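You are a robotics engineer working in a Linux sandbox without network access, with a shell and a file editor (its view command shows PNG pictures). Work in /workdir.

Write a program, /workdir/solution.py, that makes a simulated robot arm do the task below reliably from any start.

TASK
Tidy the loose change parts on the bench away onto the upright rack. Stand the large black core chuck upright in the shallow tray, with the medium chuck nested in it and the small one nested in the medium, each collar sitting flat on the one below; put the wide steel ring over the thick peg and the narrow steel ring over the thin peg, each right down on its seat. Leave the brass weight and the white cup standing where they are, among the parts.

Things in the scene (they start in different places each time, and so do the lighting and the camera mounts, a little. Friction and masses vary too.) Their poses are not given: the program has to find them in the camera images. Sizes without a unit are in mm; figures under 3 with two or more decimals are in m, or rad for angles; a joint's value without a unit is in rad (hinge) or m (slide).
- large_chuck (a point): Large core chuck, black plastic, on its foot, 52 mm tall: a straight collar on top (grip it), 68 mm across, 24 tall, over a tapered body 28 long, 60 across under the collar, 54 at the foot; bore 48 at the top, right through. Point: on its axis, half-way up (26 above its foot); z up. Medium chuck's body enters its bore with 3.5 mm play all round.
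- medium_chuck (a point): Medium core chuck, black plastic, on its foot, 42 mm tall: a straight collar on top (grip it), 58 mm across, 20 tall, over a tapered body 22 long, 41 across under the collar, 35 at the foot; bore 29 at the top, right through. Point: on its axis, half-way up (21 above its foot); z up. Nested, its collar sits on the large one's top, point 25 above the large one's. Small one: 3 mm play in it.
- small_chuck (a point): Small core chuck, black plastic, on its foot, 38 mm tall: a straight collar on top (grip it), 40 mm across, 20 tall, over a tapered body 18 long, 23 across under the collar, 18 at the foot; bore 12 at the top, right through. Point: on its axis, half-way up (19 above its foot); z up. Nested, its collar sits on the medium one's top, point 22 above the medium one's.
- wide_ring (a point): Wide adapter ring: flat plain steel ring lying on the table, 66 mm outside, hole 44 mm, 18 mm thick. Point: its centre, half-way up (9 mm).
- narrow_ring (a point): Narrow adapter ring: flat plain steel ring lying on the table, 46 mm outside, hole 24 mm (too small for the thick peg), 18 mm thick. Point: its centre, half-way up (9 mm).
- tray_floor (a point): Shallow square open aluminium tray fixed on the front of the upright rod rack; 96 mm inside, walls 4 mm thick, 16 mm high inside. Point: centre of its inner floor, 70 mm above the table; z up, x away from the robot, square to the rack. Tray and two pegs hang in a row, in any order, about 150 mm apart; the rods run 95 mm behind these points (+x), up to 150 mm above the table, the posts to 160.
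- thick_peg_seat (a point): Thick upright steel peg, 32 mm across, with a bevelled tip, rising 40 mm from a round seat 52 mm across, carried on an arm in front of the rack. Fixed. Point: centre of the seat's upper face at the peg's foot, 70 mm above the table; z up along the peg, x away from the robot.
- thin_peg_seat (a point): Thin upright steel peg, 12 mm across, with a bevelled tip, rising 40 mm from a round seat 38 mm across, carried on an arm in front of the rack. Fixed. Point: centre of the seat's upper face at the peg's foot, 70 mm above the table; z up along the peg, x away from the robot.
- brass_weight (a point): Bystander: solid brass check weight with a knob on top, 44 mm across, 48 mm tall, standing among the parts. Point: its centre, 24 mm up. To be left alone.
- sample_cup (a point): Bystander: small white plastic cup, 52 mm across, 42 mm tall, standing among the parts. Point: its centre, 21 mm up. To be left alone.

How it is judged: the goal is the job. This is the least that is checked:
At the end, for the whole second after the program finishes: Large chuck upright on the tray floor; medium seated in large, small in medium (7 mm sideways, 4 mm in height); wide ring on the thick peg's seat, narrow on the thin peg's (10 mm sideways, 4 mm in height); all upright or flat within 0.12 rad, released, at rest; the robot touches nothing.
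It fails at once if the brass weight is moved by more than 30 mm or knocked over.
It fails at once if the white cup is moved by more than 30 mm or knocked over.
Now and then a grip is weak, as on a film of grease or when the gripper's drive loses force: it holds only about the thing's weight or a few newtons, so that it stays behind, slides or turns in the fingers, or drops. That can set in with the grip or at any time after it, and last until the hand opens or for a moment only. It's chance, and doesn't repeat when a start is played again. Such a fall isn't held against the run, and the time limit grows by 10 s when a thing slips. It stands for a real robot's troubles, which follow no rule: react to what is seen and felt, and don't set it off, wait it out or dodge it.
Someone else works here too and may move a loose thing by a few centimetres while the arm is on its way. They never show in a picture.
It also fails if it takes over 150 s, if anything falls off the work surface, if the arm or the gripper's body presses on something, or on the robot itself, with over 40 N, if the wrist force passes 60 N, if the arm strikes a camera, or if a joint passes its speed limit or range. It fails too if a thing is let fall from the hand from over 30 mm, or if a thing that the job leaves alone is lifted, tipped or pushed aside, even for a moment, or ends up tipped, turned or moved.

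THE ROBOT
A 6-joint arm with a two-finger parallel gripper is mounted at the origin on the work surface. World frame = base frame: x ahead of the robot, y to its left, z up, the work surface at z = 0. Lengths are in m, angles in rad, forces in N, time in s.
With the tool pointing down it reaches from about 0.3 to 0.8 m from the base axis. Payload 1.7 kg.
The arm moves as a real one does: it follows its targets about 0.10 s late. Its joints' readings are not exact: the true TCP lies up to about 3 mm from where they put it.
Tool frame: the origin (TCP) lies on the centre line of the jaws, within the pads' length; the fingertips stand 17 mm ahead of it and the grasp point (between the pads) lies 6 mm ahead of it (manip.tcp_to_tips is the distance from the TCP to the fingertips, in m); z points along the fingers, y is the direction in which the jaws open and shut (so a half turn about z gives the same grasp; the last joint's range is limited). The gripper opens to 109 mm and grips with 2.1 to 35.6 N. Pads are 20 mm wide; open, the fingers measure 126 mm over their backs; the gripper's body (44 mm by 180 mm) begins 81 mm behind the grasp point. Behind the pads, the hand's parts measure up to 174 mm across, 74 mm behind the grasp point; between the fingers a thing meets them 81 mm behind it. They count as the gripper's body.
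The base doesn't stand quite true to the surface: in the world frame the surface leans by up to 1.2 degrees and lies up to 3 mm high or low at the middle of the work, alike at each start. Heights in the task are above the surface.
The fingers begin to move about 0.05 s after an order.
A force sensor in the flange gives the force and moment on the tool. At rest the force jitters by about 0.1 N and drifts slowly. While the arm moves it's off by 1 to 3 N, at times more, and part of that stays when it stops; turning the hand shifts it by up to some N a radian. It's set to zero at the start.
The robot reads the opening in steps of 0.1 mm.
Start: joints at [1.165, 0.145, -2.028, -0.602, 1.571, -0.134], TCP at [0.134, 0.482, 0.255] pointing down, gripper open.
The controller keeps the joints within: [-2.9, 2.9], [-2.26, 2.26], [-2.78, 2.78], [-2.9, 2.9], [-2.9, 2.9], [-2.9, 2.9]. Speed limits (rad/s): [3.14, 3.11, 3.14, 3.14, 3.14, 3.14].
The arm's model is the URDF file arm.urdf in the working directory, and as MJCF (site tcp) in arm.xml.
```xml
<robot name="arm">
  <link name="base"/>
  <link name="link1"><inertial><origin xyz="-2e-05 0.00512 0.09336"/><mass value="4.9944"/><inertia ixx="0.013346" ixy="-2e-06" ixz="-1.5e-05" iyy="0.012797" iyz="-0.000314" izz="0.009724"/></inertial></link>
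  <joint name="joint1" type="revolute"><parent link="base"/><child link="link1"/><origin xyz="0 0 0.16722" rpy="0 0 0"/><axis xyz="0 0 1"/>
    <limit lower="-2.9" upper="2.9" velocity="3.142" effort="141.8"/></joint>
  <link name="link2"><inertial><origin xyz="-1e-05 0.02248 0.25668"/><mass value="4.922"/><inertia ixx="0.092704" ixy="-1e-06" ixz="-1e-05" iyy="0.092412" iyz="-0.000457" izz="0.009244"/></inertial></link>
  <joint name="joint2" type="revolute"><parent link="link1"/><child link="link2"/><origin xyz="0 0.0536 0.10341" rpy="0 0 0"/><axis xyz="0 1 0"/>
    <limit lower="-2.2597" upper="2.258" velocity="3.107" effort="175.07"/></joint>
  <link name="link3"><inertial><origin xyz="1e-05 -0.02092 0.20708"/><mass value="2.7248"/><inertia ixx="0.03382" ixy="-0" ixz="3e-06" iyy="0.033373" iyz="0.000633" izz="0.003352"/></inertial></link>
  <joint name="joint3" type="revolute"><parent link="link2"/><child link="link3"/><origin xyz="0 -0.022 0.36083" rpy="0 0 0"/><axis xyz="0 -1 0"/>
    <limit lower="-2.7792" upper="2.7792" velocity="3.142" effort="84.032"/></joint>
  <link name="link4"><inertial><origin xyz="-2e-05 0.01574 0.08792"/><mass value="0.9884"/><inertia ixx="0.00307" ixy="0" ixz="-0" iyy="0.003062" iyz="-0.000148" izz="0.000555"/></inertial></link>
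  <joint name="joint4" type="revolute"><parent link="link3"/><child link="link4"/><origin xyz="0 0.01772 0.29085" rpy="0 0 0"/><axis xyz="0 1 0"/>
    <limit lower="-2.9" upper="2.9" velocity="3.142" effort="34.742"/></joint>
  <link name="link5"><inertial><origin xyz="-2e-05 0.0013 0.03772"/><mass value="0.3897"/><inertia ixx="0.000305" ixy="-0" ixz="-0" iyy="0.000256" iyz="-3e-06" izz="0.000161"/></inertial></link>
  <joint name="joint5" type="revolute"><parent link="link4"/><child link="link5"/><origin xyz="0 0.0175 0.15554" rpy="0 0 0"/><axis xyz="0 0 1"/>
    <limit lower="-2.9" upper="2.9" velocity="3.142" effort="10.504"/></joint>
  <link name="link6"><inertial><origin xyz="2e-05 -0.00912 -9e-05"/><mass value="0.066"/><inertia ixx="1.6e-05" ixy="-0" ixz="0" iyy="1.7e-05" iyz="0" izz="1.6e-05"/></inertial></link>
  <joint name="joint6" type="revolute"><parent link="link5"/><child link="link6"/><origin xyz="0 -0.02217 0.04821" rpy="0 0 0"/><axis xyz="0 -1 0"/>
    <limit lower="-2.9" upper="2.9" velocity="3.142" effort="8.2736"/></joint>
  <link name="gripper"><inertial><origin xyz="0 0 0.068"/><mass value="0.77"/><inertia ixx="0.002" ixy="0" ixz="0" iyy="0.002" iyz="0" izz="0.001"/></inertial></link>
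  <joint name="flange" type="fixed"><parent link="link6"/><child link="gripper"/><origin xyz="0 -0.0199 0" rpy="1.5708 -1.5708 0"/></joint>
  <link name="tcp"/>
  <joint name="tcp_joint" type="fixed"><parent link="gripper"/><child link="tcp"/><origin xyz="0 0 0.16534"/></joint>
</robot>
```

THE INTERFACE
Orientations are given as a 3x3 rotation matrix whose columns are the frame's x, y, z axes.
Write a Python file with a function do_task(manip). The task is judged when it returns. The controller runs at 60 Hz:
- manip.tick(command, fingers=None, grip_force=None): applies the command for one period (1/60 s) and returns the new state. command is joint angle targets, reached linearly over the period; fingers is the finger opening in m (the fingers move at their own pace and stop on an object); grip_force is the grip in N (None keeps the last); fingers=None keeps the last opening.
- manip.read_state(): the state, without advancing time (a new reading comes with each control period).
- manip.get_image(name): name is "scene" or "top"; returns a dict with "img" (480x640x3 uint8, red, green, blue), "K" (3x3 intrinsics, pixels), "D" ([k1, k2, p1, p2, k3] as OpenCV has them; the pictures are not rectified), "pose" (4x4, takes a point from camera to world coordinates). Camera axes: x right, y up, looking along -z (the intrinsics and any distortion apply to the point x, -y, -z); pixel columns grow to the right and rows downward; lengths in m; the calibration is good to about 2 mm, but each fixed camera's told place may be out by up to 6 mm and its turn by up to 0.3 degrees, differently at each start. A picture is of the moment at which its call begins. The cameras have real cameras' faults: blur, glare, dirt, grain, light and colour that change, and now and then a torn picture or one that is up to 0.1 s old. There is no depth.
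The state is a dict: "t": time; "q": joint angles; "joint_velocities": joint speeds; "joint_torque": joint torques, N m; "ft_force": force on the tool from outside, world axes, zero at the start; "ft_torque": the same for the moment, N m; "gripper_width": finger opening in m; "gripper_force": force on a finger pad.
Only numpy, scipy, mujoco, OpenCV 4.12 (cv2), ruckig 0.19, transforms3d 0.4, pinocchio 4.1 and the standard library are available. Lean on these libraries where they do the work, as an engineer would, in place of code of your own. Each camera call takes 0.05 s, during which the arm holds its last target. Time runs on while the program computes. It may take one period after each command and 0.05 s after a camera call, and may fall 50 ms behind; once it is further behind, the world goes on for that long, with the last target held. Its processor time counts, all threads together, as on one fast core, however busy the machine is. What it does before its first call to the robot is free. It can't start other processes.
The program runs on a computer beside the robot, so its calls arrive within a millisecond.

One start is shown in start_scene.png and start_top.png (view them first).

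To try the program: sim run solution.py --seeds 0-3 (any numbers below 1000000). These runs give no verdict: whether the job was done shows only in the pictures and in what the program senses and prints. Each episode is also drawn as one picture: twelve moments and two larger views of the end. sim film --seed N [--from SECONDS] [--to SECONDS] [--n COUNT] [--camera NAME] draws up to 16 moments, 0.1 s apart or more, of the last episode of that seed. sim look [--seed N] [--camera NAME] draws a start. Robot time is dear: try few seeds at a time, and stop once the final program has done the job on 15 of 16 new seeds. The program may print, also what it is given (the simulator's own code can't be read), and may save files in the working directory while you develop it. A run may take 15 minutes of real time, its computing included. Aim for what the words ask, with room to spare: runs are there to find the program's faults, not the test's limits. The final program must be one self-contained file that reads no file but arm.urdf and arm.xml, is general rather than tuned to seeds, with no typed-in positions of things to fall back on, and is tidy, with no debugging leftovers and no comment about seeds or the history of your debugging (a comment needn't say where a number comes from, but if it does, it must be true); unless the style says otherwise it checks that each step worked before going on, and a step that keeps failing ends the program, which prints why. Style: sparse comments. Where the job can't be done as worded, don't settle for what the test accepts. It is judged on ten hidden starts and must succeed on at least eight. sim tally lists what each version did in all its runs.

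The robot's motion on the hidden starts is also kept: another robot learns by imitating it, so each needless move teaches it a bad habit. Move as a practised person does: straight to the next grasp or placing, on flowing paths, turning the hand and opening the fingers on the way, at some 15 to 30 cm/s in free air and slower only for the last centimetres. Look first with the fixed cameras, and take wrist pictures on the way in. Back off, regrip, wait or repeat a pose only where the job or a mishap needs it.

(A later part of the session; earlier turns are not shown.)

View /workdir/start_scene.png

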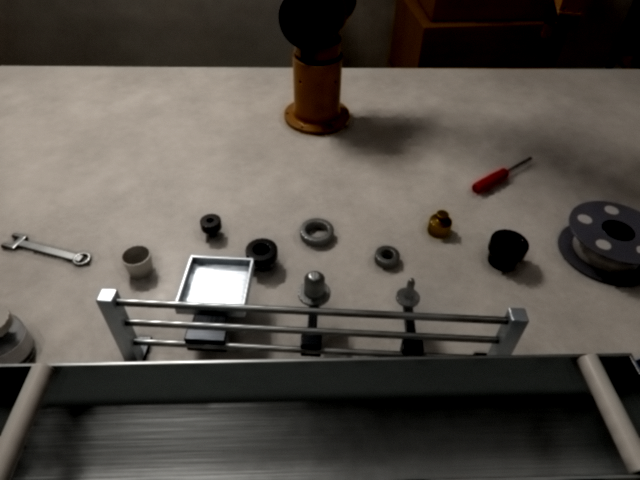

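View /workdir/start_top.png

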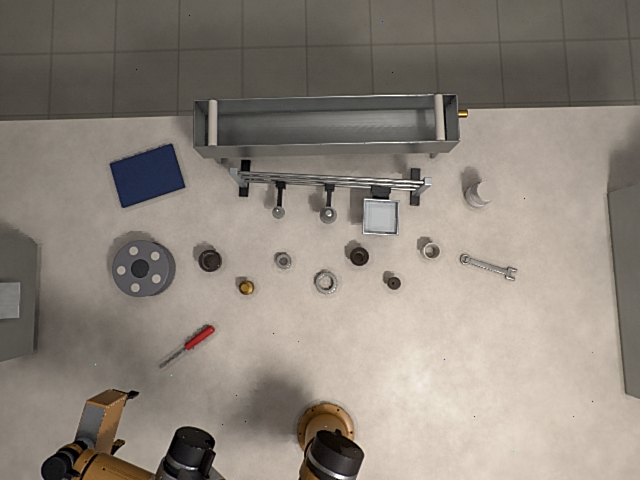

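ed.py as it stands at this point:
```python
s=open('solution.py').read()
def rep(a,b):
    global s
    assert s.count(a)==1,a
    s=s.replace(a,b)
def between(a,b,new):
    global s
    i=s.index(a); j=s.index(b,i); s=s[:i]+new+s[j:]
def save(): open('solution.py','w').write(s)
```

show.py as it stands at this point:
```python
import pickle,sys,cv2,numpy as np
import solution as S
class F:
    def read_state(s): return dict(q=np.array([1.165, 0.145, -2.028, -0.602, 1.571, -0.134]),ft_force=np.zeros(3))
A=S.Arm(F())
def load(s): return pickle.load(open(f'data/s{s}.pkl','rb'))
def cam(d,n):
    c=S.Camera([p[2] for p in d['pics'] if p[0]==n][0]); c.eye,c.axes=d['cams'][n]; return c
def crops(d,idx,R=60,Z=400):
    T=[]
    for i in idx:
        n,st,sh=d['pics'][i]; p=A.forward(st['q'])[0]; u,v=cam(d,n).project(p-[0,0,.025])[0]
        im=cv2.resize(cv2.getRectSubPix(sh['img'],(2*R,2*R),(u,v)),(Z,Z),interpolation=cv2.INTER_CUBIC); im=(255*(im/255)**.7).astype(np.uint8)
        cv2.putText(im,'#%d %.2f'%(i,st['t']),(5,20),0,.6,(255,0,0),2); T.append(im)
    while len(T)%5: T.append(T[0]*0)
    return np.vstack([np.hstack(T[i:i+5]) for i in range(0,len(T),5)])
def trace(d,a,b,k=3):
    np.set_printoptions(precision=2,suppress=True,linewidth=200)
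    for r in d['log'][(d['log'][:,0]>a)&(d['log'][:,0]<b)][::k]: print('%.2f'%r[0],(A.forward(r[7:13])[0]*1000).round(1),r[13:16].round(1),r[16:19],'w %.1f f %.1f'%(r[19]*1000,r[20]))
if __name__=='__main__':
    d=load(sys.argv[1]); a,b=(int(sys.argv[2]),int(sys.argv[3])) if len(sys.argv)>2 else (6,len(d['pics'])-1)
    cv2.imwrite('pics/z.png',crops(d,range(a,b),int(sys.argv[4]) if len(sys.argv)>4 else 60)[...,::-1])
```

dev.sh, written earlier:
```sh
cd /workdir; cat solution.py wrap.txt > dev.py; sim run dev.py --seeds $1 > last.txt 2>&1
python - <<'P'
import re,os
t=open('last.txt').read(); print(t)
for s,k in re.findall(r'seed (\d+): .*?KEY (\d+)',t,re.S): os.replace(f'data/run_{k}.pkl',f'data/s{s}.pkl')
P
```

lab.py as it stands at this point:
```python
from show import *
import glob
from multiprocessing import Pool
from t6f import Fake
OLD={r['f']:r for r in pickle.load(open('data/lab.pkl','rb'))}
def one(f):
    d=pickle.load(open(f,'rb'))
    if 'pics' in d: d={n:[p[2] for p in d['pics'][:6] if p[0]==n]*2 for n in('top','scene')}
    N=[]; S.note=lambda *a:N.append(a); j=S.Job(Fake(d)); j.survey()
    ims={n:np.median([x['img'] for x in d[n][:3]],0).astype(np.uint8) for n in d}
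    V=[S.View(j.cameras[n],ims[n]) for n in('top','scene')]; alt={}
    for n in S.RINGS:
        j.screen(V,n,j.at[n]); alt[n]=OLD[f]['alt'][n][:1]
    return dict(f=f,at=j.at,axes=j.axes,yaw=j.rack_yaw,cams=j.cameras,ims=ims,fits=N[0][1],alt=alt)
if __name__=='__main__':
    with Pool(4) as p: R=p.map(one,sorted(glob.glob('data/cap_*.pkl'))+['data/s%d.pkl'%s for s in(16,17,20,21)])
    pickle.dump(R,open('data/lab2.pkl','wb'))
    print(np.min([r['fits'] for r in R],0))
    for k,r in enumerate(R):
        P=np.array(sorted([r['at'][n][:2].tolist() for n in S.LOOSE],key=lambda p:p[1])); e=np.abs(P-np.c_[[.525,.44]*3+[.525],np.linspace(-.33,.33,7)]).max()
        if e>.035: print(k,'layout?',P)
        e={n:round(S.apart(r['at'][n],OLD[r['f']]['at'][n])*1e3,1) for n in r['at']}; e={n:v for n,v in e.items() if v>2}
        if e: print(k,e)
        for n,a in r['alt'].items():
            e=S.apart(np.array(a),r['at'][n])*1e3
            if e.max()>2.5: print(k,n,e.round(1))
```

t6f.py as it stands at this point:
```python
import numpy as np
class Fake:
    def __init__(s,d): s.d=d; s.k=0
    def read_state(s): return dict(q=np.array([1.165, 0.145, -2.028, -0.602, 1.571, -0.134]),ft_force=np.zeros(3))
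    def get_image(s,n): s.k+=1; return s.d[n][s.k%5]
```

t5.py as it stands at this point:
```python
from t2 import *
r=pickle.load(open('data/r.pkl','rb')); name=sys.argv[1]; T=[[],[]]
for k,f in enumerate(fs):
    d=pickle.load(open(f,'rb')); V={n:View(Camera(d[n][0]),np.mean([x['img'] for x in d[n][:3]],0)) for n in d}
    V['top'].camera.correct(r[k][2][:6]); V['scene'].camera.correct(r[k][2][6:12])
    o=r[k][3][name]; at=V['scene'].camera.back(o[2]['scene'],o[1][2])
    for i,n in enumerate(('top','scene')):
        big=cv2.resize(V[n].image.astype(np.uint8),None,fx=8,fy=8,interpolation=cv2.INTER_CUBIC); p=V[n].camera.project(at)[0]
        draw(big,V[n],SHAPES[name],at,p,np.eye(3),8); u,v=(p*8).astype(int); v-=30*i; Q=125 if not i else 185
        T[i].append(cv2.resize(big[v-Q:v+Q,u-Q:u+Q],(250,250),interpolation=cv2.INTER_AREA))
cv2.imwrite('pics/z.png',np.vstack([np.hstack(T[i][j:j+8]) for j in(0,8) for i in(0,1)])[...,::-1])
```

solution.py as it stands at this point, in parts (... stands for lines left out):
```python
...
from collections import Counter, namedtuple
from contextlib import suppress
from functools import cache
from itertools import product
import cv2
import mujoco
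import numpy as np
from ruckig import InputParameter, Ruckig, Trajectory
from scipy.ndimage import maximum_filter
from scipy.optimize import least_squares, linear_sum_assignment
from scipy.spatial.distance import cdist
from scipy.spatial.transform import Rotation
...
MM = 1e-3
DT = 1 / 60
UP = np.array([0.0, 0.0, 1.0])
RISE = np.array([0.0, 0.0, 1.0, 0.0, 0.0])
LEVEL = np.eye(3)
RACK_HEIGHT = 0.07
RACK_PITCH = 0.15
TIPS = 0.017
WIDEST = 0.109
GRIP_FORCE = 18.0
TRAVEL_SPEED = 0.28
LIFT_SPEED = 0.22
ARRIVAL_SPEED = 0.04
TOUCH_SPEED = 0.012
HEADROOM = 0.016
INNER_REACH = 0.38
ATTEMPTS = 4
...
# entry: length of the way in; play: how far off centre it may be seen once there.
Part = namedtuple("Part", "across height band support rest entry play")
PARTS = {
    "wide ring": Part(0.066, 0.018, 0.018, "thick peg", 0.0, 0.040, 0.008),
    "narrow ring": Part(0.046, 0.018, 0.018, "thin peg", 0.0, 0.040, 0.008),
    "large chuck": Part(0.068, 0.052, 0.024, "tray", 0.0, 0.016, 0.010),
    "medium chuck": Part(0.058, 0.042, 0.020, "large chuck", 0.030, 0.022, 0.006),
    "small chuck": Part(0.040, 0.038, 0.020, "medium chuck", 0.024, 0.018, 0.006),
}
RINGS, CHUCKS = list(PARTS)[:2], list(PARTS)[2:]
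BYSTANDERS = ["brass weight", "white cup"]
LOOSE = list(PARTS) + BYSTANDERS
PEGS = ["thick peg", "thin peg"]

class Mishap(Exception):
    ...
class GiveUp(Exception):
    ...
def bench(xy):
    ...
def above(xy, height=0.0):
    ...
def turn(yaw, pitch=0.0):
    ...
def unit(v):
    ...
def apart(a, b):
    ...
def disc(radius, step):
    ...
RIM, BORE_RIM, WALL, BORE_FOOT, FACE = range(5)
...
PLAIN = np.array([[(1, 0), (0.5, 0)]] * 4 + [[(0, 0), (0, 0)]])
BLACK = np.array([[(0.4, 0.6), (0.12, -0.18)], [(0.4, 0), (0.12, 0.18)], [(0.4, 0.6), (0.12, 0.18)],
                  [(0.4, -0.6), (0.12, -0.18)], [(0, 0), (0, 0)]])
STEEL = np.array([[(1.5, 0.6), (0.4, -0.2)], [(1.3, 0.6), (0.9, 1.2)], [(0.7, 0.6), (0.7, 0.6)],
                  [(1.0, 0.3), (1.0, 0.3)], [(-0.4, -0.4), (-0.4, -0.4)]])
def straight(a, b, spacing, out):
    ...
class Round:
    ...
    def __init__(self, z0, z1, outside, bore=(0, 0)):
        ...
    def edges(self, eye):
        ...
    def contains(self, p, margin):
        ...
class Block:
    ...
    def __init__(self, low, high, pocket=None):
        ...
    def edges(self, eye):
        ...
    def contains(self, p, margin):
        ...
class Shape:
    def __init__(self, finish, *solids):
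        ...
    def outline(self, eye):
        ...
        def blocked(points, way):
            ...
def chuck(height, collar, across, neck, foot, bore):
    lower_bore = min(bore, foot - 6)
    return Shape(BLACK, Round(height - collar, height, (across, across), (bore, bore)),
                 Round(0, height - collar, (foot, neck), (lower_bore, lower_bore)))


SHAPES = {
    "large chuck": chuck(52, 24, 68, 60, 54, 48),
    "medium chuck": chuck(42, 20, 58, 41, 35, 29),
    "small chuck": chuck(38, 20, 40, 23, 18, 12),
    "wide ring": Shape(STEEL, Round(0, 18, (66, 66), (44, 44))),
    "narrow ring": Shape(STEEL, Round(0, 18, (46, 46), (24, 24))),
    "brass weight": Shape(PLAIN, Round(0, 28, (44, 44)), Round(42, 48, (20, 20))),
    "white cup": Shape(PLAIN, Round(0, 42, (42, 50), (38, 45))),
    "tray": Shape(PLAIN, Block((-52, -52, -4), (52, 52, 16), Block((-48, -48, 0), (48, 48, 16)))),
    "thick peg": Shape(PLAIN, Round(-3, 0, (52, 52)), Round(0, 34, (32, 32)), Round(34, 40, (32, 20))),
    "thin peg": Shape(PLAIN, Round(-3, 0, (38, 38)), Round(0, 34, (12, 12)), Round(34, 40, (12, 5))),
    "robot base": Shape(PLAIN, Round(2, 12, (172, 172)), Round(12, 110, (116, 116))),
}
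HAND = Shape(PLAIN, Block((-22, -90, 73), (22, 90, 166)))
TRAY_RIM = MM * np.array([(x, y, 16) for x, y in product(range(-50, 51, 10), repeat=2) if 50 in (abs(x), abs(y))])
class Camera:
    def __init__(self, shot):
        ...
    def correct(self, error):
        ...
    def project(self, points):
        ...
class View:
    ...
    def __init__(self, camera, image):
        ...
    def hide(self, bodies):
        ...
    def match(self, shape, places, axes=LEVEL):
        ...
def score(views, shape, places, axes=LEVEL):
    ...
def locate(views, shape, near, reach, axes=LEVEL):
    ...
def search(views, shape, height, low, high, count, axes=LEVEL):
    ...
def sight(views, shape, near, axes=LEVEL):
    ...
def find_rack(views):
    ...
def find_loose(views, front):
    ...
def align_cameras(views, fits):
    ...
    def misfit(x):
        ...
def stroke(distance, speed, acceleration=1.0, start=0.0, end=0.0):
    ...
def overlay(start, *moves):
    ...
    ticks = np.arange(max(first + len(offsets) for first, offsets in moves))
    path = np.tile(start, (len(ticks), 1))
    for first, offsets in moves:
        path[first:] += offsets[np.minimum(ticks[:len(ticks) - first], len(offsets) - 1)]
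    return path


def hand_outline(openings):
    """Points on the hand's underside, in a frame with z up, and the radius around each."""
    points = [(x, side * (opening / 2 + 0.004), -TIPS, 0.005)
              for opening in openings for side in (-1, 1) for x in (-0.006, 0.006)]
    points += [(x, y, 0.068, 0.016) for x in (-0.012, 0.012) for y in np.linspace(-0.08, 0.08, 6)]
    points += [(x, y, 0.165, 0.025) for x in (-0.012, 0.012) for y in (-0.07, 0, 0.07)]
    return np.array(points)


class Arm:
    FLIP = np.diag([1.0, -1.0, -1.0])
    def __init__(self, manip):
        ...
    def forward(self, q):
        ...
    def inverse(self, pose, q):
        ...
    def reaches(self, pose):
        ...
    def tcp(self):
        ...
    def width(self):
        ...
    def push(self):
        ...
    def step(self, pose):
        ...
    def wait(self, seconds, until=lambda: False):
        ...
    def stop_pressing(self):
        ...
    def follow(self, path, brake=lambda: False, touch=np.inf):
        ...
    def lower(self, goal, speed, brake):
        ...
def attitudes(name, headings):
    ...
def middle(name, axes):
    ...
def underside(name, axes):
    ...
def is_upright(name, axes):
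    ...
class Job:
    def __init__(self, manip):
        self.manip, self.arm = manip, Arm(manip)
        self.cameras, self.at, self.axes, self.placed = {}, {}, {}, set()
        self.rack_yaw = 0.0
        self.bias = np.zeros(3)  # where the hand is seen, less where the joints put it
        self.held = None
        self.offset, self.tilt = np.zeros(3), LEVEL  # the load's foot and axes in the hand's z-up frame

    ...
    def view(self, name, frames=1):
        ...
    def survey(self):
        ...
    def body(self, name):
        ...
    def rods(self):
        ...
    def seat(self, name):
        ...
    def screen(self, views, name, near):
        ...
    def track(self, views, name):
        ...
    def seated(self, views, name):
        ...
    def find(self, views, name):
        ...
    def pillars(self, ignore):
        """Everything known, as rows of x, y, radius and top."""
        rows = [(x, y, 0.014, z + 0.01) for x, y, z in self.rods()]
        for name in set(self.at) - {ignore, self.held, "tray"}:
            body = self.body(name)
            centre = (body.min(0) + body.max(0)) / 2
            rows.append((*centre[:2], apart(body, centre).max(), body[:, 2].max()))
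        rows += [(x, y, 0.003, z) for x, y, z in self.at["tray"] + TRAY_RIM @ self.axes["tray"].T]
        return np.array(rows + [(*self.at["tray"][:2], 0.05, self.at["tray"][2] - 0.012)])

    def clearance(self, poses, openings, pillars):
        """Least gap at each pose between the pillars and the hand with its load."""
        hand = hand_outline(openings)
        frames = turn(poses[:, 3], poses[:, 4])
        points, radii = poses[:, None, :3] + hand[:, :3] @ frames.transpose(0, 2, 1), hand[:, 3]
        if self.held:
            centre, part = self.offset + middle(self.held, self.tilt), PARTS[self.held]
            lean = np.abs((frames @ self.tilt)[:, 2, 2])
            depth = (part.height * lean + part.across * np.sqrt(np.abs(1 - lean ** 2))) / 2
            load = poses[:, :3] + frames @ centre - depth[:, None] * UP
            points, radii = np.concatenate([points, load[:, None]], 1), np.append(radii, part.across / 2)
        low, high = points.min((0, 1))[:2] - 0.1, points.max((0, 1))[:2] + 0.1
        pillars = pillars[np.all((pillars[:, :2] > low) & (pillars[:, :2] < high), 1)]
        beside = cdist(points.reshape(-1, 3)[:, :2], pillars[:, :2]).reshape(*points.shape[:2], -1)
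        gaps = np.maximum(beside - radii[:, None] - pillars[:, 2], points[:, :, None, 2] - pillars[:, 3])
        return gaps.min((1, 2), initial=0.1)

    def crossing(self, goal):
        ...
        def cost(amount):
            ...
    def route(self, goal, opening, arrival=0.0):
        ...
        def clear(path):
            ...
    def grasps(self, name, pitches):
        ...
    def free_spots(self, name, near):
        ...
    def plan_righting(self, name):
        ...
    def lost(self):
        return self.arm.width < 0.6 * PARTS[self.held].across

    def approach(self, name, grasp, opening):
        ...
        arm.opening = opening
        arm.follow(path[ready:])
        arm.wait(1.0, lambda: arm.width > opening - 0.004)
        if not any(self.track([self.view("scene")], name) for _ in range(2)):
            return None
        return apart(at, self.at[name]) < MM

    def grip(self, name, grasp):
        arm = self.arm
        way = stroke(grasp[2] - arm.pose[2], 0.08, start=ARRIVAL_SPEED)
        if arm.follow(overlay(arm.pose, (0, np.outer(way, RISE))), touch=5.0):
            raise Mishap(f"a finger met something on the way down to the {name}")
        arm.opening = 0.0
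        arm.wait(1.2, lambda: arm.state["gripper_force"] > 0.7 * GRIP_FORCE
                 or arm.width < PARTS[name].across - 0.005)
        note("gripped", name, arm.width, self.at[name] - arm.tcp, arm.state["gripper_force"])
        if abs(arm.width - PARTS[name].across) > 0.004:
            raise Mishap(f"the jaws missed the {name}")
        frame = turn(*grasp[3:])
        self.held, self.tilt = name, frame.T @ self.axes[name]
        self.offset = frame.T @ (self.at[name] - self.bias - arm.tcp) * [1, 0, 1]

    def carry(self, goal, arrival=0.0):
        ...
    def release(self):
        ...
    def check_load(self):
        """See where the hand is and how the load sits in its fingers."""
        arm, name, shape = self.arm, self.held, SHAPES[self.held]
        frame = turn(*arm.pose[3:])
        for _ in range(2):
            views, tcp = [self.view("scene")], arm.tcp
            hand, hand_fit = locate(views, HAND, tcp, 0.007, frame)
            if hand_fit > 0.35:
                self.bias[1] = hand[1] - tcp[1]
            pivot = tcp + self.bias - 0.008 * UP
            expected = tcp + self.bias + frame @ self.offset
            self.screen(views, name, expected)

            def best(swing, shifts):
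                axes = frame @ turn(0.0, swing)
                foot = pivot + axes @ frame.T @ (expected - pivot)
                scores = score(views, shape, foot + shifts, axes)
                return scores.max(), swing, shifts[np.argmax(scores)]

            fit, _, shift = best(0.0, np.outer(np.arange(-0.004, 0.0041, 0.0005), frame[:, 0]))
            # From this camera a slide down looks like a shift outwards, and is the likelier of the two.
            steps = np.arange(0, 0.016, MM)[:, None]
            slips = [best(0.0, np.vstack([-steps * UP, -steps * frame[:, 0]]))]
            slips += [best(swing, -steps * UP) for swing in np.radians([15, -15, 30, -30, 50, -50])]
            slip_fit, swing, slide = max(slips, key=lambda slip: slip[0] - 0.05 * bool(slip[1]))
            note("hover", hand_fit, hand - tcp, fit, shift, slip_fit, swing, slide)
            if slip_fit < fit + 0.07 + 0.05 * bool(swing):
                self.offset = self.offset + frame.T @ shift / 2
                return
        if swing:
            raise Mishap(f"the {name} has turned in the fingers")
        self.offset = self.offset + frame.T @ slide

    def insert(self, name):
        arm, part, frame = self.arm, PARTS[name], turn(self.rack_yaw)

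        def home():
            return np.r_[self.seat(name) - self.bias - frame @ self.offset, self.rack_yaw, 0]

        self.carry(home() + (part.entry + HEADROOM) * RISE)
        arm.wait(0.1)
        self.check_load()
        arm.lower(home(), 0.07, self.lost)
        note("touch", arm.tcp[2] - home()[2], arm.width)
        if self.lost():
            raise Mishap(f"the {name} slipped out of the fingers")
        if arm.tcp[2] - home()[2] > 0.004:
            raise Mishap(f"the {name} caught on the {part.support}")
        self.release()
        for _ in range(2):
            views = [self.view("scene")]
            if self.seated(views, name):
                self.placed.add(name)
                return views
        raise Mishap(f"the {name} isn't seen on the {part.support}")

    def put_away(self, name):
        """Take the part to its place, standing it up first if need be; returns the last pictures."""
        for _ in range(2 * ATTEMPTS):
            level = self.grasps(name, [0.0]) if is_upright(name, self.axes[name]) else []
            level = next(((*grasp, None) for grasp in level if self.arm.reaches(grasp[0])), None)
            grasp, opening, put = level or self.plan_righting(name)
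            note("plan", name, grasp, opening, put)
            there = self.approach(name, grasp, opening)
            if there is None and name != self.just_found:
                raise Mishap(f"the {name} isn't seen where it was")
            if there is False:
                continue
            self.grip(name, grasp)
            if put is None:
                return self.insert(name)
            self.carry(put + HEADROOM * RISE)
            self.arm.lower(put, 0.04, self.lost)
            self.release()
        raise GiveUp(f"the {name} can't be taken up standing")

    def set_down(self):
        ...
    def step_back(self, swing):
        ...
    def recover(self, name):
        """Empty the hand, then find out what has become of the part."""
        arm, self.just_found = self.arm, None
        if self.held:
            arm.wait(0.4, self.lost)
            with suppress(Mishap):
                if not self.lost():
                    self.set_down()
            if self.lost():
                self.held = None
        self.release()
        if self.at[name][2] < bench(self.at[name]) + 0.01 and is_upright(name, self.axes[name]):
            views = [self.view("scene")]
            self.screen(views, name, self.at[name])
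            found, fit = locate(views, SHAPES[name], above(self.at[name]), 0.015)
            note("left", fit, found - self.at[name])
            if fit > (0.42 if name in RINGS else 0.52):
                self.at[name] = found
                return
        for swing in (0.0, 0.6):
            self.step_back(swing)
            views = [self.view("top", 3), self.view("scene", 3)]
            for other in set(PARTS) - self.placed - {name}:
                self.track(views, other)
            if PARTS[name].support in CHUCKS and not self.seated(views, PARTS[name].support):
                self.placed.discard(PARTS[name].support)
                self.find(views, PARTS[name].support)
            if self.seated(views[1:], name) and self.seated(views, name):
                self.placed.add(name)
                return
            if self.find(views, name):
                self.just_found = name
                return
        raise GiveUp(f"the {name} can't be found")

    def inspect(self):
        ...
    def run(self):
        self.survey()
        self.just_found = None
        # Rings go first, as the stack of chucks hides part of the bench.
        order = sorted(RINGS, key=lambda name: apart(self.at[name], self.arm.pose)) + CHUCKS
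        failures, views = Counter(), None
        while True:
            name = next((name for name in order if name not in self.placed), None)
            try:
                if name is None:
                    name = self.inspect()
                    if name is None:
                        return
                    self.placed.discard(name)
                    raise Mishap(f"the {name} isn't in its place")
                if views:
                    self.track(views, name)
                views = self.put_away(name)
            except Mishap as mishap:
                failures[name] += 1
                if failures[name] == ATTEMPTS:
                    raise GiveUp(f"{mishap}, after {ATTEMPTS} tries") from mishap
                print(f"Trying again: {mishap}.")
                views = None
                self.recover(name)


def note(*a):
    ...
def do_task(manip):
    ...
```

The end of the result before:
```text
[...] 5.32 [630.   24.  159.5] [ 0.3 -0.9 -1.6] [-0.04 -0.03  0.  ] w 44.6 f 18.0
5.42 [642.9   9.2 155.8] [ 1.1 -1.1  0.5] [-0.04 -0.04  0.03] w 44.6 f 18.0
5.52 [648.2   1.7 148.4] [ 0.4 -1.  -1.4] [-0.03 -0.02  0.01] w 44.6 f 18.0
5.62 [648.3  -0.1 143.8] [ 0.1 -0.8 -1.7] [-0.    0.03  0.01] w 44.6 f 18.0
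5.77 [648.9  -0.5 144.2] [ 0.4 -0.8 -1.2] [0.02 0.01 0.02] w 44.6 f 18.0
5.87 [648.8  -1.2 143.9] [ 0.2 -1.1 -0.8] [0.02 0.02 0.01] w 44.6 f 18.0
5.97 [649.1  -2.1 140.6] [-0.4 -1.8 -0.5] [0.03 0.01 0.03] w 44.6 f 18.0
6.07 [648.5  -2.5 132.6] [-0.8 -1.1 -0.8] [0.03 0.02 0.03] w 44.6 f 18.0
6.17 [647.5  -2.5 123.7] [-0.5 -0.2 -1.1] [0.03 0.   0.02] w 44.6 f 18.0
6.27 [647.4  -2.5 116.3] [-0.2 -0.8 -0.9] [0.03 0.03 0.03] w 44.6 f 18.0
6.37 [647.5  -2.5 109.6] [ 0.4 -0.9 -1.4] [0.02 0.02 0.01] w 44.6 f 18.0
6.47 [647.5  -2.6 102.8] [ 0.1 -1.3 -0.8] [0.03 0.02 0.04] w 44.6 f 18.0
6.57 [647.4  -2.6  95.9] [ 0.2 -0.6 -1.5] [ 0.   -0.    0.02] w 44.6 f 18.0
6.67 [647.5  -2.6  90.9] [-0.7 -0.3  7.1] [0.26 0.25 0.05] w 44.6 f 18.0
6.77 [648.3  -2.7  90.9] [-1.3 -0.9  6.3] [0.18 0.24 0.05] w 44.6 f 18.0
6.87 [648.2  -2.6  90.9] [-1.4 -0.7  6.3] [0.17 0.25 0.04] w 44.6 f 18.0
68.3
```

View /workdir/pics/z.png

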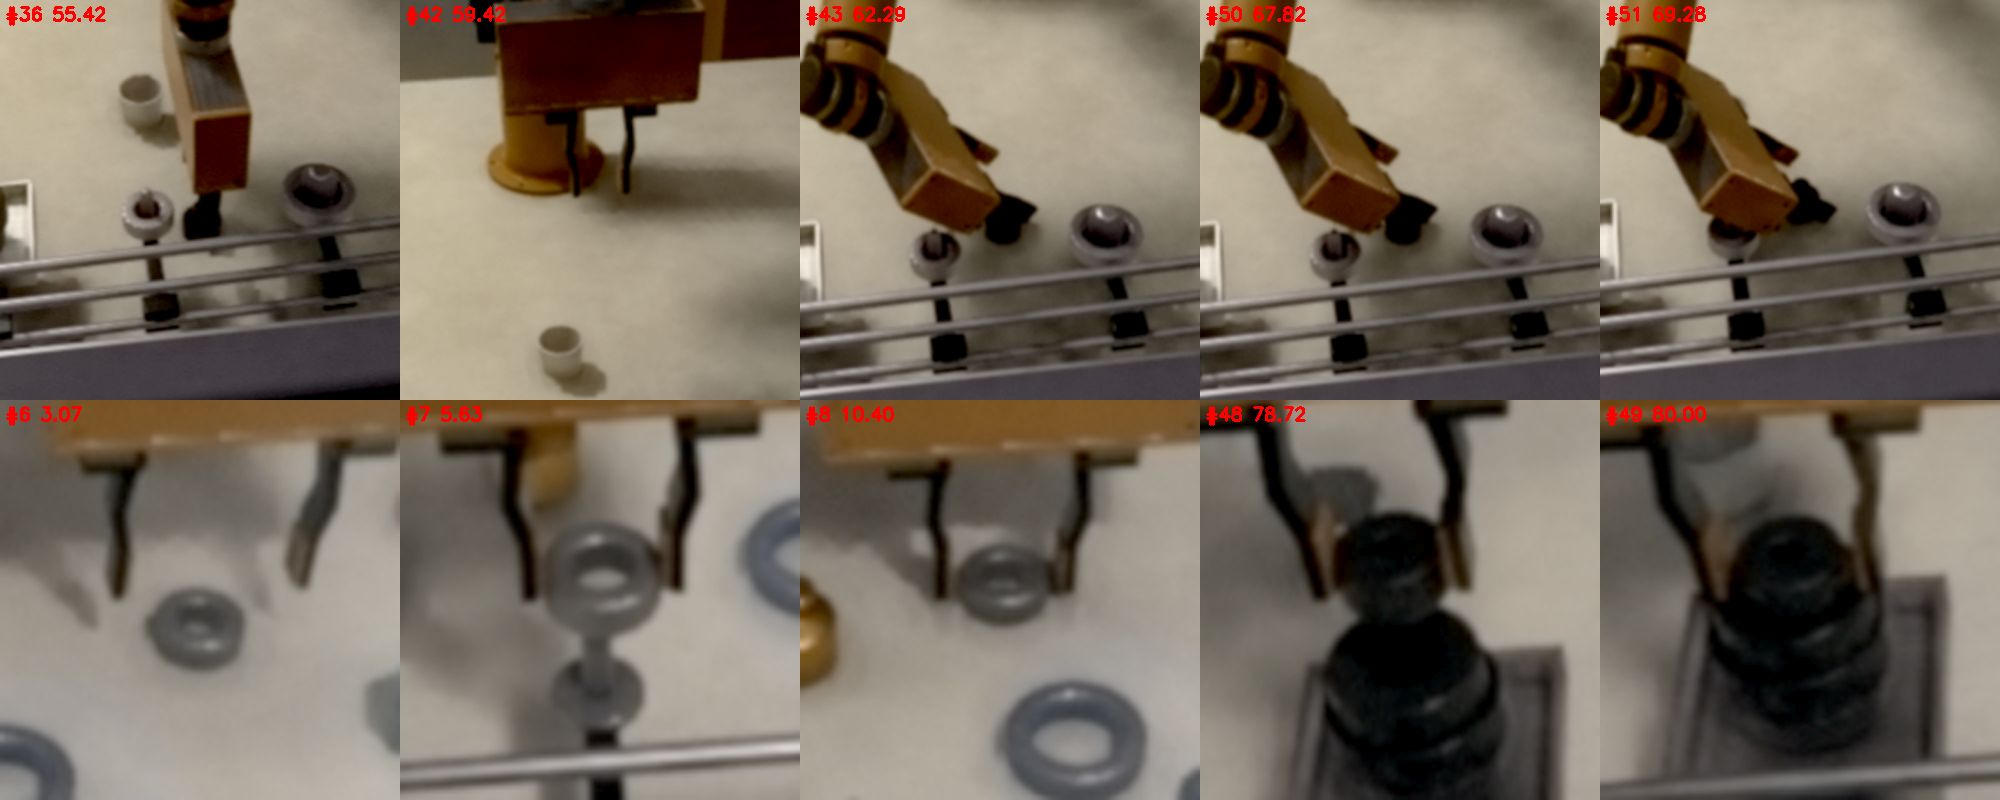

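```bash
cd /workdir; python - <<'E'
from ed import *
between("def hand_outline","class Arm",'''def hand_outline(openings, leaning):
    """Points on the hand's underside, in a frame with z up, and the radius around each."""
    points = [(x, side * (opening / 2 + 0.004), z, 0.005) for opening in openings
              for side, x, z in product((-1, 1), (-0.006, 0.006), (-TIPS, 0.01, 0.04) if leaning else (-TIPS,))]
    rows = [(0.012, 0.068)] + [(0.022, z) for z in np.linspace(0.075, 0.165, 4) if leaning]
    points += [(side * x, y, z, 0.016) for (x, z), side, y in product(rows, (-1, 1), np.linspace(-0.08, 0.08, 6))]
    return np.array(points)


''')
rep("hand = hand_outline(openings)","hand = hand_outline(openings, poses[:, 4].any())")
rep("""        rows += [(x, y, 0.003, z) for""","""        for name, back in product(PEGS + ["tray"], (0.04, 0.06, 0.08)):
            x, y, z = self.at[name] + back * self.axes[name][:, 0]
            rows.append((x, y, 0.012 if name in PEGS else 0.03, z))
        rows += [(x, y, 0.003, z) for""")
rep("        return self.arm.width < 0.6 * PARTS[self.held].across\n","        return self.arm.width < 0.8 * self.grip_width\n")
rep("        self.held, self.tilt = name, frame.T @ self.axes[name]\n","        self.held, self.grip_width, self.tilt = name, arm.width, frame.T @ self.axes[name]\n")
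rep("        self.held = None\n        self.offset, self.tilt = np","        self.held, self.grip_width = None, 0.0\n        self.offset, self.tilt = np")
rep("        self.rack_yaw = 0.0\n","        self.rack_yaw, self.just_found = 0.0, None\n")
rep("        self.just_found = None\n        # Rings","        # Rings")
rep("if arm.tcp[2] - home()[2] > 0.004:","if arm.tcp[2] - home()[2] > min(part.entry / 2, 0.014):")
between("            arm.wait(0.4, self.lost)","        self.release()\n        if self.at",'''            arm.wait(0.5, lambda: arm.width < 0.006)
            self.grip_width = max(arm.width, 0.01)
            around_peg = any(apart(arm.pose, self.at[peg]) < 0.01 and arm.width < 0.034
                             and arm.pose[2] - TIPS < self.body(peg)[:, 2].max() for peg in PEGS)
            with suppress(Mishap):
                if not (self.lost() or around_peg):
                    self.set_down()
            if self.lost() or around_peg:
                self.held = None
''')
rep("(0.42 if name in RINGS else 0.52)","(0.34 if name in RINGS else 0.52)")
save()
E
python - <<'E'
from show import *
R=pickle.load(open('data/lab2.pkl','rb')); out=[]
for k,r in enumerate(R):
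    j=S.Job(F()); j.at,j.axes,j.rack_yaw=dict(r['at']),r['axes'],r['yaw']; v=S.View(r['cams']['scene'],r['ims']['scene']); row=[]
    for n in S.PARTS:
        j.screen([v],n,j.at[n]); f,seen=v.match(S.SHAPES[n],j.at[n][None]); row.append((seen[0],S.locate([v],S.SHAPES[n],j.at[n],.003)[1])); j.at[n]=j.seat(n)
    out.append(row)
out=np.array(out); print(np.sort(out[...,0],0)[:5].round(2)); print(np.sort(out[...,1],0)[:5].round(2))
E
```

```text
Traceback (most recent call last):
  File "<stdin>", line 6, in <module>
  File "/workdir/solution.py", line 560, in screen
    finger = np.array(list(product((-0.01, 0.01), arm.width / 2 + np.array([0.002, 0.009]), (-TIPS, 0.07))))
                                                  ^^^^^^^^^
  File "/workdir/solution.py", line 442, in width
    return self.state["gripper_width"]
           ~~~~~~~~~~^^^^^^^^^^^^^^^^^
KeyError: 'gripper_width'
```

```bash
cd /workdir; sed -i 's/ft_force=np.zeros(3))/ft_force=np.zeros(3),gripper_width=.1)/' show.py t6f.py; python - <<'E'
from show import *
R=pickle.load(open('data/lab2.pkl','rb')); out=[]
for k,r in enumerate(R):
    j=S.Job(F()); j.at,j.axes,j.rack_yaw=dict(r['at']),r['axes'],r['yaw']; v=S.View(r['cams']['scene'],r['ims']['scene']); row=[]
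    for n in S.PARTS:
        j.screen([v],n,j.at[n]); f,seen=v.match(S.SHAPES[n],j.at[n][None]); row.append((seen[0],S.locate([v],S.SHAPES[n],j.at[n],.003)[1])); j.at[n]=j.seat(n)
    out.append(row)
out=np.array(out); print(np.sort(out[...,0],0)[:5].round(2)); print(np.sort(out[...,1],0)[:5].round(2))
E
```

```text
[[0.63 0.33 0.72 0.62 0.34]
 [0.71 0.45 0.75 0.85 0.44]
 [0.74 0.66 0.79 0.86 0.63]
 [0.84 0.67 0.82 0.9  0.65]
 [0.93 0.71 0.86 0.9  0.94]]
[[0.42 0.43 0.53 0.56 0.53]
 [0.47 0.48 0.59 0.59 0.59]
 [0.48 0.48 0.61 0.6  0.6 ]
 [0.49 0.49 0.61 0.62 0.62]
 [0.49 0.49 0.61 0.63 0.63]]
```

```bash
cd /workdir; python - <<'E'
from ed import *
rep("    def grip(self, name, grasp):\n        arm = self.arm\n        way = stroke(grasp[2] - arm.pose[2], 0.08, start=ARRIVAL_SPEED)","    def grip(self, name, grasp, speed):\n        arm = self.arm\n        way = stroke(grasp[2] - arm.pose[2], speed, start=ARRIVAL_SPEED)")
rep("self.grip(name, grasp)","self.grip(name, grasp, 0.08 if there else ARRIVAL_SPEED)")
save()
E
X="
_cl=Job.check_load; _todo=['wide ring','small chuck']
def _c(s):
    _cl(s)
    if s.held in _todo: _todo.remove(s.held); s.offset=s.offset+[0.011,0,0]
Job.check_load=_c"
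bash dev.sh 22 "[]" "$X" | grep -v -e KEY -e "track" -e gripped | cut -c1-250;  bash dev.sh 23-24 "[('narrow ring',1.05,'open',0.15),('medium chuck',1.1,'open',0.15)]" | grep -v -e KEY -e "track" -e gripped | cut -c1-250
```

```text
seed 22: ran (50.82 s, 2.57 s of it while the program computed)
  peaks (forces smoothed over 0.04 s; joint_speed as a share of its limit): {'wrist_N': 17.17, 'joint_speed': 0.48}
  printed:
    0.00 #5 survey [0.53, 0.52, 0.52, 0.35, 0.59, 0.55, 0.67, 0.71, 0.62, 0.53]
    0.00 #5 plan wide ring [513.1 112.3  19.7  46.6   0. ] 0.102 None
    6.03 #7 hover 0.5602 [-1.2  1.2  0. ] 0.3103 [-1.5 -0.1 -0. ] 0.3171 0.0 [-1. -0. -0.]
    6.68 #7 touch 0.0311 0.0663
    Trying again: the wide ring caught on the thick peg.
    10.48 #8 left 0.2883 [-10.8  -1.2  -2.5]
    11.87 #14 seated wide ring 0.1398 [ 1.2 -6.8 -0.1]
    11.87 #14 find wide ring 0.5102 [ 400.8 -119.6   -2.8] [   0.    0. 1000.]
    11.87 #14 plan wide ring [ 400.8 -120.8   18.7   46.6    0. ] 0.102 None
    17.07 #16 hover 0.5577 [-1.2  1.2  0. ] 0.3118 [-1. -0. -0.] 0.324 0.0 [-2.  -0.1 -0. ]
    18.48 #16 touch -0.0001 0.0663
    18.63 #17 seated wide ring 0.4435 [-0.4 -0.4 -0. ]
    18.63 #17 plan narrow ring [ 435.4 -230.7   17.6   46.6    0. ] 0.082 None
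    22.78 #19 hover 0.5079 [-2.   1.6  0. ] 0.3279 [-1.5 -0.1 -0. ] 0.3424 0.0 [-2.  -0.1 -0. ]
    24.20 #19 touch -0.0 0.046
    24.35 #20 seated narrow ring 0.4701 [ 0.  -0.8 -0. ]
    24.35 #20 plan large chuck [437.1  -7.8  47.3  46.6   0. ] 0.104 None
    28.38 #22 hover 0.5356 [-0.8  1.2  0. ] 0.5258 [-0.5 -0.  -0. ] 0.5741 0.0 [-1. -0. -0.]
    29.45 #22 touch -0.0002 0.0663
    29.60 #23 seated large chuck 0.5275 [ 1.2  0.4 -0. ]
    29.60 #23 plan medium chuck [ 520.5 -124.1   39.8   46.6    0. ] 0.094 None
    33.85 #25 hover 0.5211 [-0.8  0.8  0. ] 0.3822 [0.5 0.  0. ] 0.3991 0.0 [-0. -0. -0.]
    35.02 #25 touch -0.0002 0.0579
    35.17 #26 seated medium chuck 0.4148 [0.8 1.6 0. ]
    35.17 #26 plan small chuck [520.2 319.   39.3  46.6   0. ] 0.076 None
    39.23 #28 hover 0.519 [0.4 0.8 0. ] 0.3356 [0. 0. 0.] 0.3481 0.0 [-0. -0. -0.]
    39.80 #28 touch 0.0171 0.0388
    Trying again: the small chuck caught on the medium chuck.
    43.52 #29 left 0.6404 [-10.4  -2.8   0.7]
    43.52 #29 plan small chuck [441.3 117.7  38.2  46.6   0. ] 0.076 None
    46.43 #31 hover 0.5074 [-0.4  0.8  0. ] 0.3622 [-0.5 -0.  -0. ] 0.3742 0.0 [-1. -0. -0.]
    47.53 #31 touch -0.0002 0.0388
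    47.68 #32 seated small chuck 0.4375 [ 1.6 -0.4 -0. ]
    48.37 #33 seated wide ring 0.5344 [0. 0. 0.]
    48.37 #33 seated narrow ring 0.5841 [-0.4 -0.8 -0. ]
    48.37 #33 seated small chuck 0.4265 [ 1.6  0.  -0. ]
    All five parts are on the rack.
seed 22 drawn, picture: /workdir/pics/film_84_22.png
1 run

seed 23: ran (33.27 s, 1.21 s of it while the program computed)
  peaks (forces smoothed over 0.04 s; joint_speed as a share of its limit): {'wrist_N': 4.14, 'joint_speed': 0.44}; upsets: ['chuck_large was moved 27 mm at 6.8 s']
  printed:
    0.00 #5 survey [0.52, 0.53, 0.46, 0.51, 0.57, 0.58, 0.64, 0.71, 0.69, 0.49]
    0.00 #5 plan narrow ring [528.4 332.8  21.3   1.3   0. ] 0.082 None
    5.26 #6 INJECT ('narrow ring', 1.05, 'open', 0.15) [641.7 181.1 162.6]
    5.58 #7 hover 0.4997 [-1.6  0.8  0. ] 0.0249 [-1.5 -0.  -0. ] 0.092 -0.8727 [ -0.  -0. -12.]
    5.86 #7 touch 0.0556 0.0015
    Trying again: the narrow ring slipped out of the fingers.
    6.14 #8 left 0.0606 [ -3.6 -11.6  -0.1]
    7.74 #14 seated narrow ring 0.635 [ 4.  -2.8 -0. ]
    7.74 #14 seated narrow ring 0.5021 [ 3.6 -2.8 -0. ]
    7.74 #14 plan wide ring [ 532.  -346.2   16.     1.3    0. ] 0.102 None
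    12.51 #16 hover 0.5232 [-4.8 -0.4  0. ] 0.3356 [-2.5 -0.  -0. ] 0.3508 0.0 [-3. -0. -0.]
    13.91 #16 touch 0.0002 0.0665
    14.06 #17 seated wide ring 0.4833 [ 1.2  0.4 -0. ]
    14.06 #17 plan large chuck [447.2  14.4  47.4   1.3   0. ] 0.104 None
    17.93 #19 hover 0.4965 [-2.8  0.8  0. ] 0.454 [0. 0. 0.] 0.4989 0.0 [-1. -0. -0.]
    18.99 #19 touch -0.0001 0.0683
    19.14 #20 seated large chuck 0.4156 [0.8 0.8 0. ]
    19.14 #20 plan medium chuck [ 522.1 -106.6   39.9    1.3    0. ] 0.094 None
    22.71 #21 INJECT ('medium chuck', 1.1, 'open', 0.15) [643.6  -4.1 194.6]
    23.01 #22 hover 0.4822 [-2.4  0.8  0. ] 0.0187 [1. 0. 0.] 0.1288 0.2618 [ -0.  -0. -15.]
    23.29 #22 touch 0.039 0.0077
    Trying again: the medium chuck slipped out of the fingers.
    23.57 #23 left 0.0038 [-3.6 -9.2 -0. ]
    25.12 #29 seated large chuck 0.3762 [ 2.8  0.8 -0. ]
    25.12 #29 seated medium chuck 0.3383 [1.6 2.4 0. ]
    25.12 #29 seated medium chuck 0.3166 [0.8 2.4 0. ]
    25.12 #29 plan small chuck [527.4 106.9  37.5   1.3   0. ] 0.076 None
    28.89 #31 hover 0.4858 [-1.6  0.8  0. ] 0.3696 [-0.5 -0.  -0. ] 0.443 0.5236 [-0. -0. -0.]
    29.99 #31 touch -0.0002 0.0388
    30.14 #32 seated small chuck 0.3601 [ 0.8  0.  -0. ]
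    30.82 #33 seated wide ring 0.5729 [ 1.6  0.4 -0. ]
    30.82 #33 seated narrow ring 0.6295 [ 4.  -2.8 -0. ]
    30.82 #33 seated small chuck 0.3637 [ 0.4 -0.4 -0. ]
    All five parts are on the rack.
seed 24: ran (36.99 s, 3.96 s of it while the program computed)
  peaks (forces smoothed over 0.04 s; joint_speed as a share of its limit): {'wrist_N': 3.91, 'joint_speed': 0.43}; upsets: ['chuck_large was moved 35 mm at 3.5 s']
  printed:
    0.00 #5 survey [0.49, 0.58, 0.5, 0.49, 0.59, 0.6, 0.64, 0.7, 0.63, 0.53]
    0.00 #5 plan narrow ring [449.  -12.   19.2 -27.3   0. ] 0.082 None
    5.76 #6 INJECT ('narrow ring', 1.05, 'open', 0.15) [607.5 100.1 163.3]
    6.17 #7 hover 0.5738 [-2.8  3.6  0. ] -0.001 [-1.  0.  0.] -0.001 0.0 [-15.    0.4   0. ]
    6.46 #7 touch 0.0572 0.0005
    Trying again: the narrow ring slipped out of the fingers.
    6.74 #8 left 0.0095 [ 9.2  6.4 -0. ]
    8.31 #14 seated narrow ring 0.1308 [11.6 -9.2 -0.2]
    8.31 #14 find narrow ring 0.4726 [573.4 118.8  -2.2] [   0.    0. 1000.]
    8.31 #14 plan narrow ring [573.4 115.2  19.3 -27.3   0. ] 0.082 None
    13.20 #16 hover 0.5935 [-2.4  3.6  0. ] 0.3449 [-1.  0.  0.] 0.3632 0.0 [-1.  0.  0.]
    14.62 #16 touch -0.0001 0.045
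    14.77 #17 seated narrow ring 0.509 [0.8 0.8 0. ]
    14.77 #17 plan wide ring [ 511.8 -116.1   17.9  -27.3    0. ] 0.102 None
    19.03 #19 hover 0.6163 [-2.4  4.   0. ] 0.3626 [-1.5  0.   0. ] 0.3805 0.0 [-2.   0.1  0. ]
    20.45 #19 touch -0.0001 0.0666
    20.60 #20 seated wide ring 0.4163 [0.8 0.8 0. ]
    20.60 #20 plan large chuck [ 409.3 -239.    45.7  -27.3    0. ] 0.104 None
    24.83 #22 hover 0.5643 [-2.   4.8  0.1] 0.4998 [-1.5  0.   0. ] 0.5378 0.0 [-2.   0.1  0. ]
    25.88 #22 touch 0.0 0.0686
    26.03 #23 seated large chuck 0.5039 [0. 0. 0.]
    26.03 #23 plan medium chuck [517.6 323.   43.3 -27.3   0. ] 0.094 None
    30.43 #24 INJECT ('medium chuck', 1.1, 'open', 0.15) [570.4 125.5 190.5]
    Trying again: the medium chuck slipped out of the fingers.
    31.30 #25 left 0.0057 [15.6  4.4 -0.1]
    32.65 #31 seated large chuck 0.426 [ 1.6 -1.6 -0. ]
    32.65 #31 seated medium chuck 0.194 [ 3.2 -2.  -0. ]
    32.65 #31 find medium chuck 0.4347 [585.6 -97.9  25. ] [991.4 130.5   0. ]
    Stopped: the medium chuck lies where the hand can't get at it.
seed 23 drawn, picture: /workdir/pics/film_86_23.png
seed 24 drawn, picture: /workdir/pics/film_86_24.png
2 run
```

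```bash
cd /workdir; cat > plot.py <<'E'
from show import *
d=load(sys.argv[1]); L=d['log']; t=L[:,0]; P=np.array([A.forward(q)[0] for q in L[:,7:13]]); C=np.array([A.forward(q)[0] for q in L[:,1:7]])
im=np.full((1300,1900,3),255,np.uint8); X=(t/t[-1]*1880+10)
def pl(x,y,c): cv2.polylines(im,[np.c_[x,y].astype(np.int32)],False,c,1,cv2.LINE_AA)
v=np.linalg.norm(np.gradient(P,t,axis=0),axis=1)
for z in(0,.1,.2,.3): pl([0,1900],[380-z*1000]*2,(220,220,220))
pl(X,380-v*1000,(0,0,200)); pl(X,700-P[:,2]*1200,(200,0,0)); pl(X,700-L[:,19]*1200,(0,150,0))
pl(500-P[:,1]*900,1350-P[:,0]*900,(0,0,0)); pl(1400-P[:,1]*900,1250-P[:,2]*1800,(0,0,0))
for n in S.BYSTANDERS: cv2.circle(im,(int(500-d['at'][n][1]*900),int(1350-d['at'][n][0]*900)),22,(0,140,255),2)
cv2.imwrite('pics/z.png',im); print('gaps',[(round(a,2),round(b,3)) for a,b in zip(t[:-1],np.diff(t)) if b>.02])
E
python - <<'E'
from ed import *
rep("fit + 0.07 + 0.05 * bool(swing)","fit + (0.16 if swing else 0.07)")
save()
E
bash dev.sh 25 | grep -E "ran|peaks|All|Stop|Try"; python plot.py 25
```

View /workdir/pics/z.png

```text
seed 25: ran (33.15 s, 1.0 s of it while the program computed)
  peaks (forces smoothed over 0.04 s; joint_speed as a share of its limit): {'wrist_N': 4.14, 'joint_speed': 0.45}
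    All five parts are on the rack.
gaps [(np.float64(3.13), np.float64(0.067)), (np.float64(6.0), np.float64(0.067)), (np.float64(7.57), np.float64(0.067)), (np.float64(9.33), np.float64(0.067)), (np.float64(11.98), np.float64(0.067)), (np.float64(13.55), np.float64(0.067)), (np.float64(15.05), np.float64(0.067)), (np.float64(17.32), np.float64(0.067)), (np.float64(18.53), np.float64(0.067)), (np.float64(20.32), np.float64(0.067)), (np.float64(22.8), np.float64(0.067)), (np.float64(24.12), np.float64(0.067)), (np.float64(26.2), np.float64(0.067)), (np.float64(28.77), np.float64(0.067)), (np.float64(30.02), np.float64(0.067)), (np.float64(30.7), np.float64(0.067))]
```

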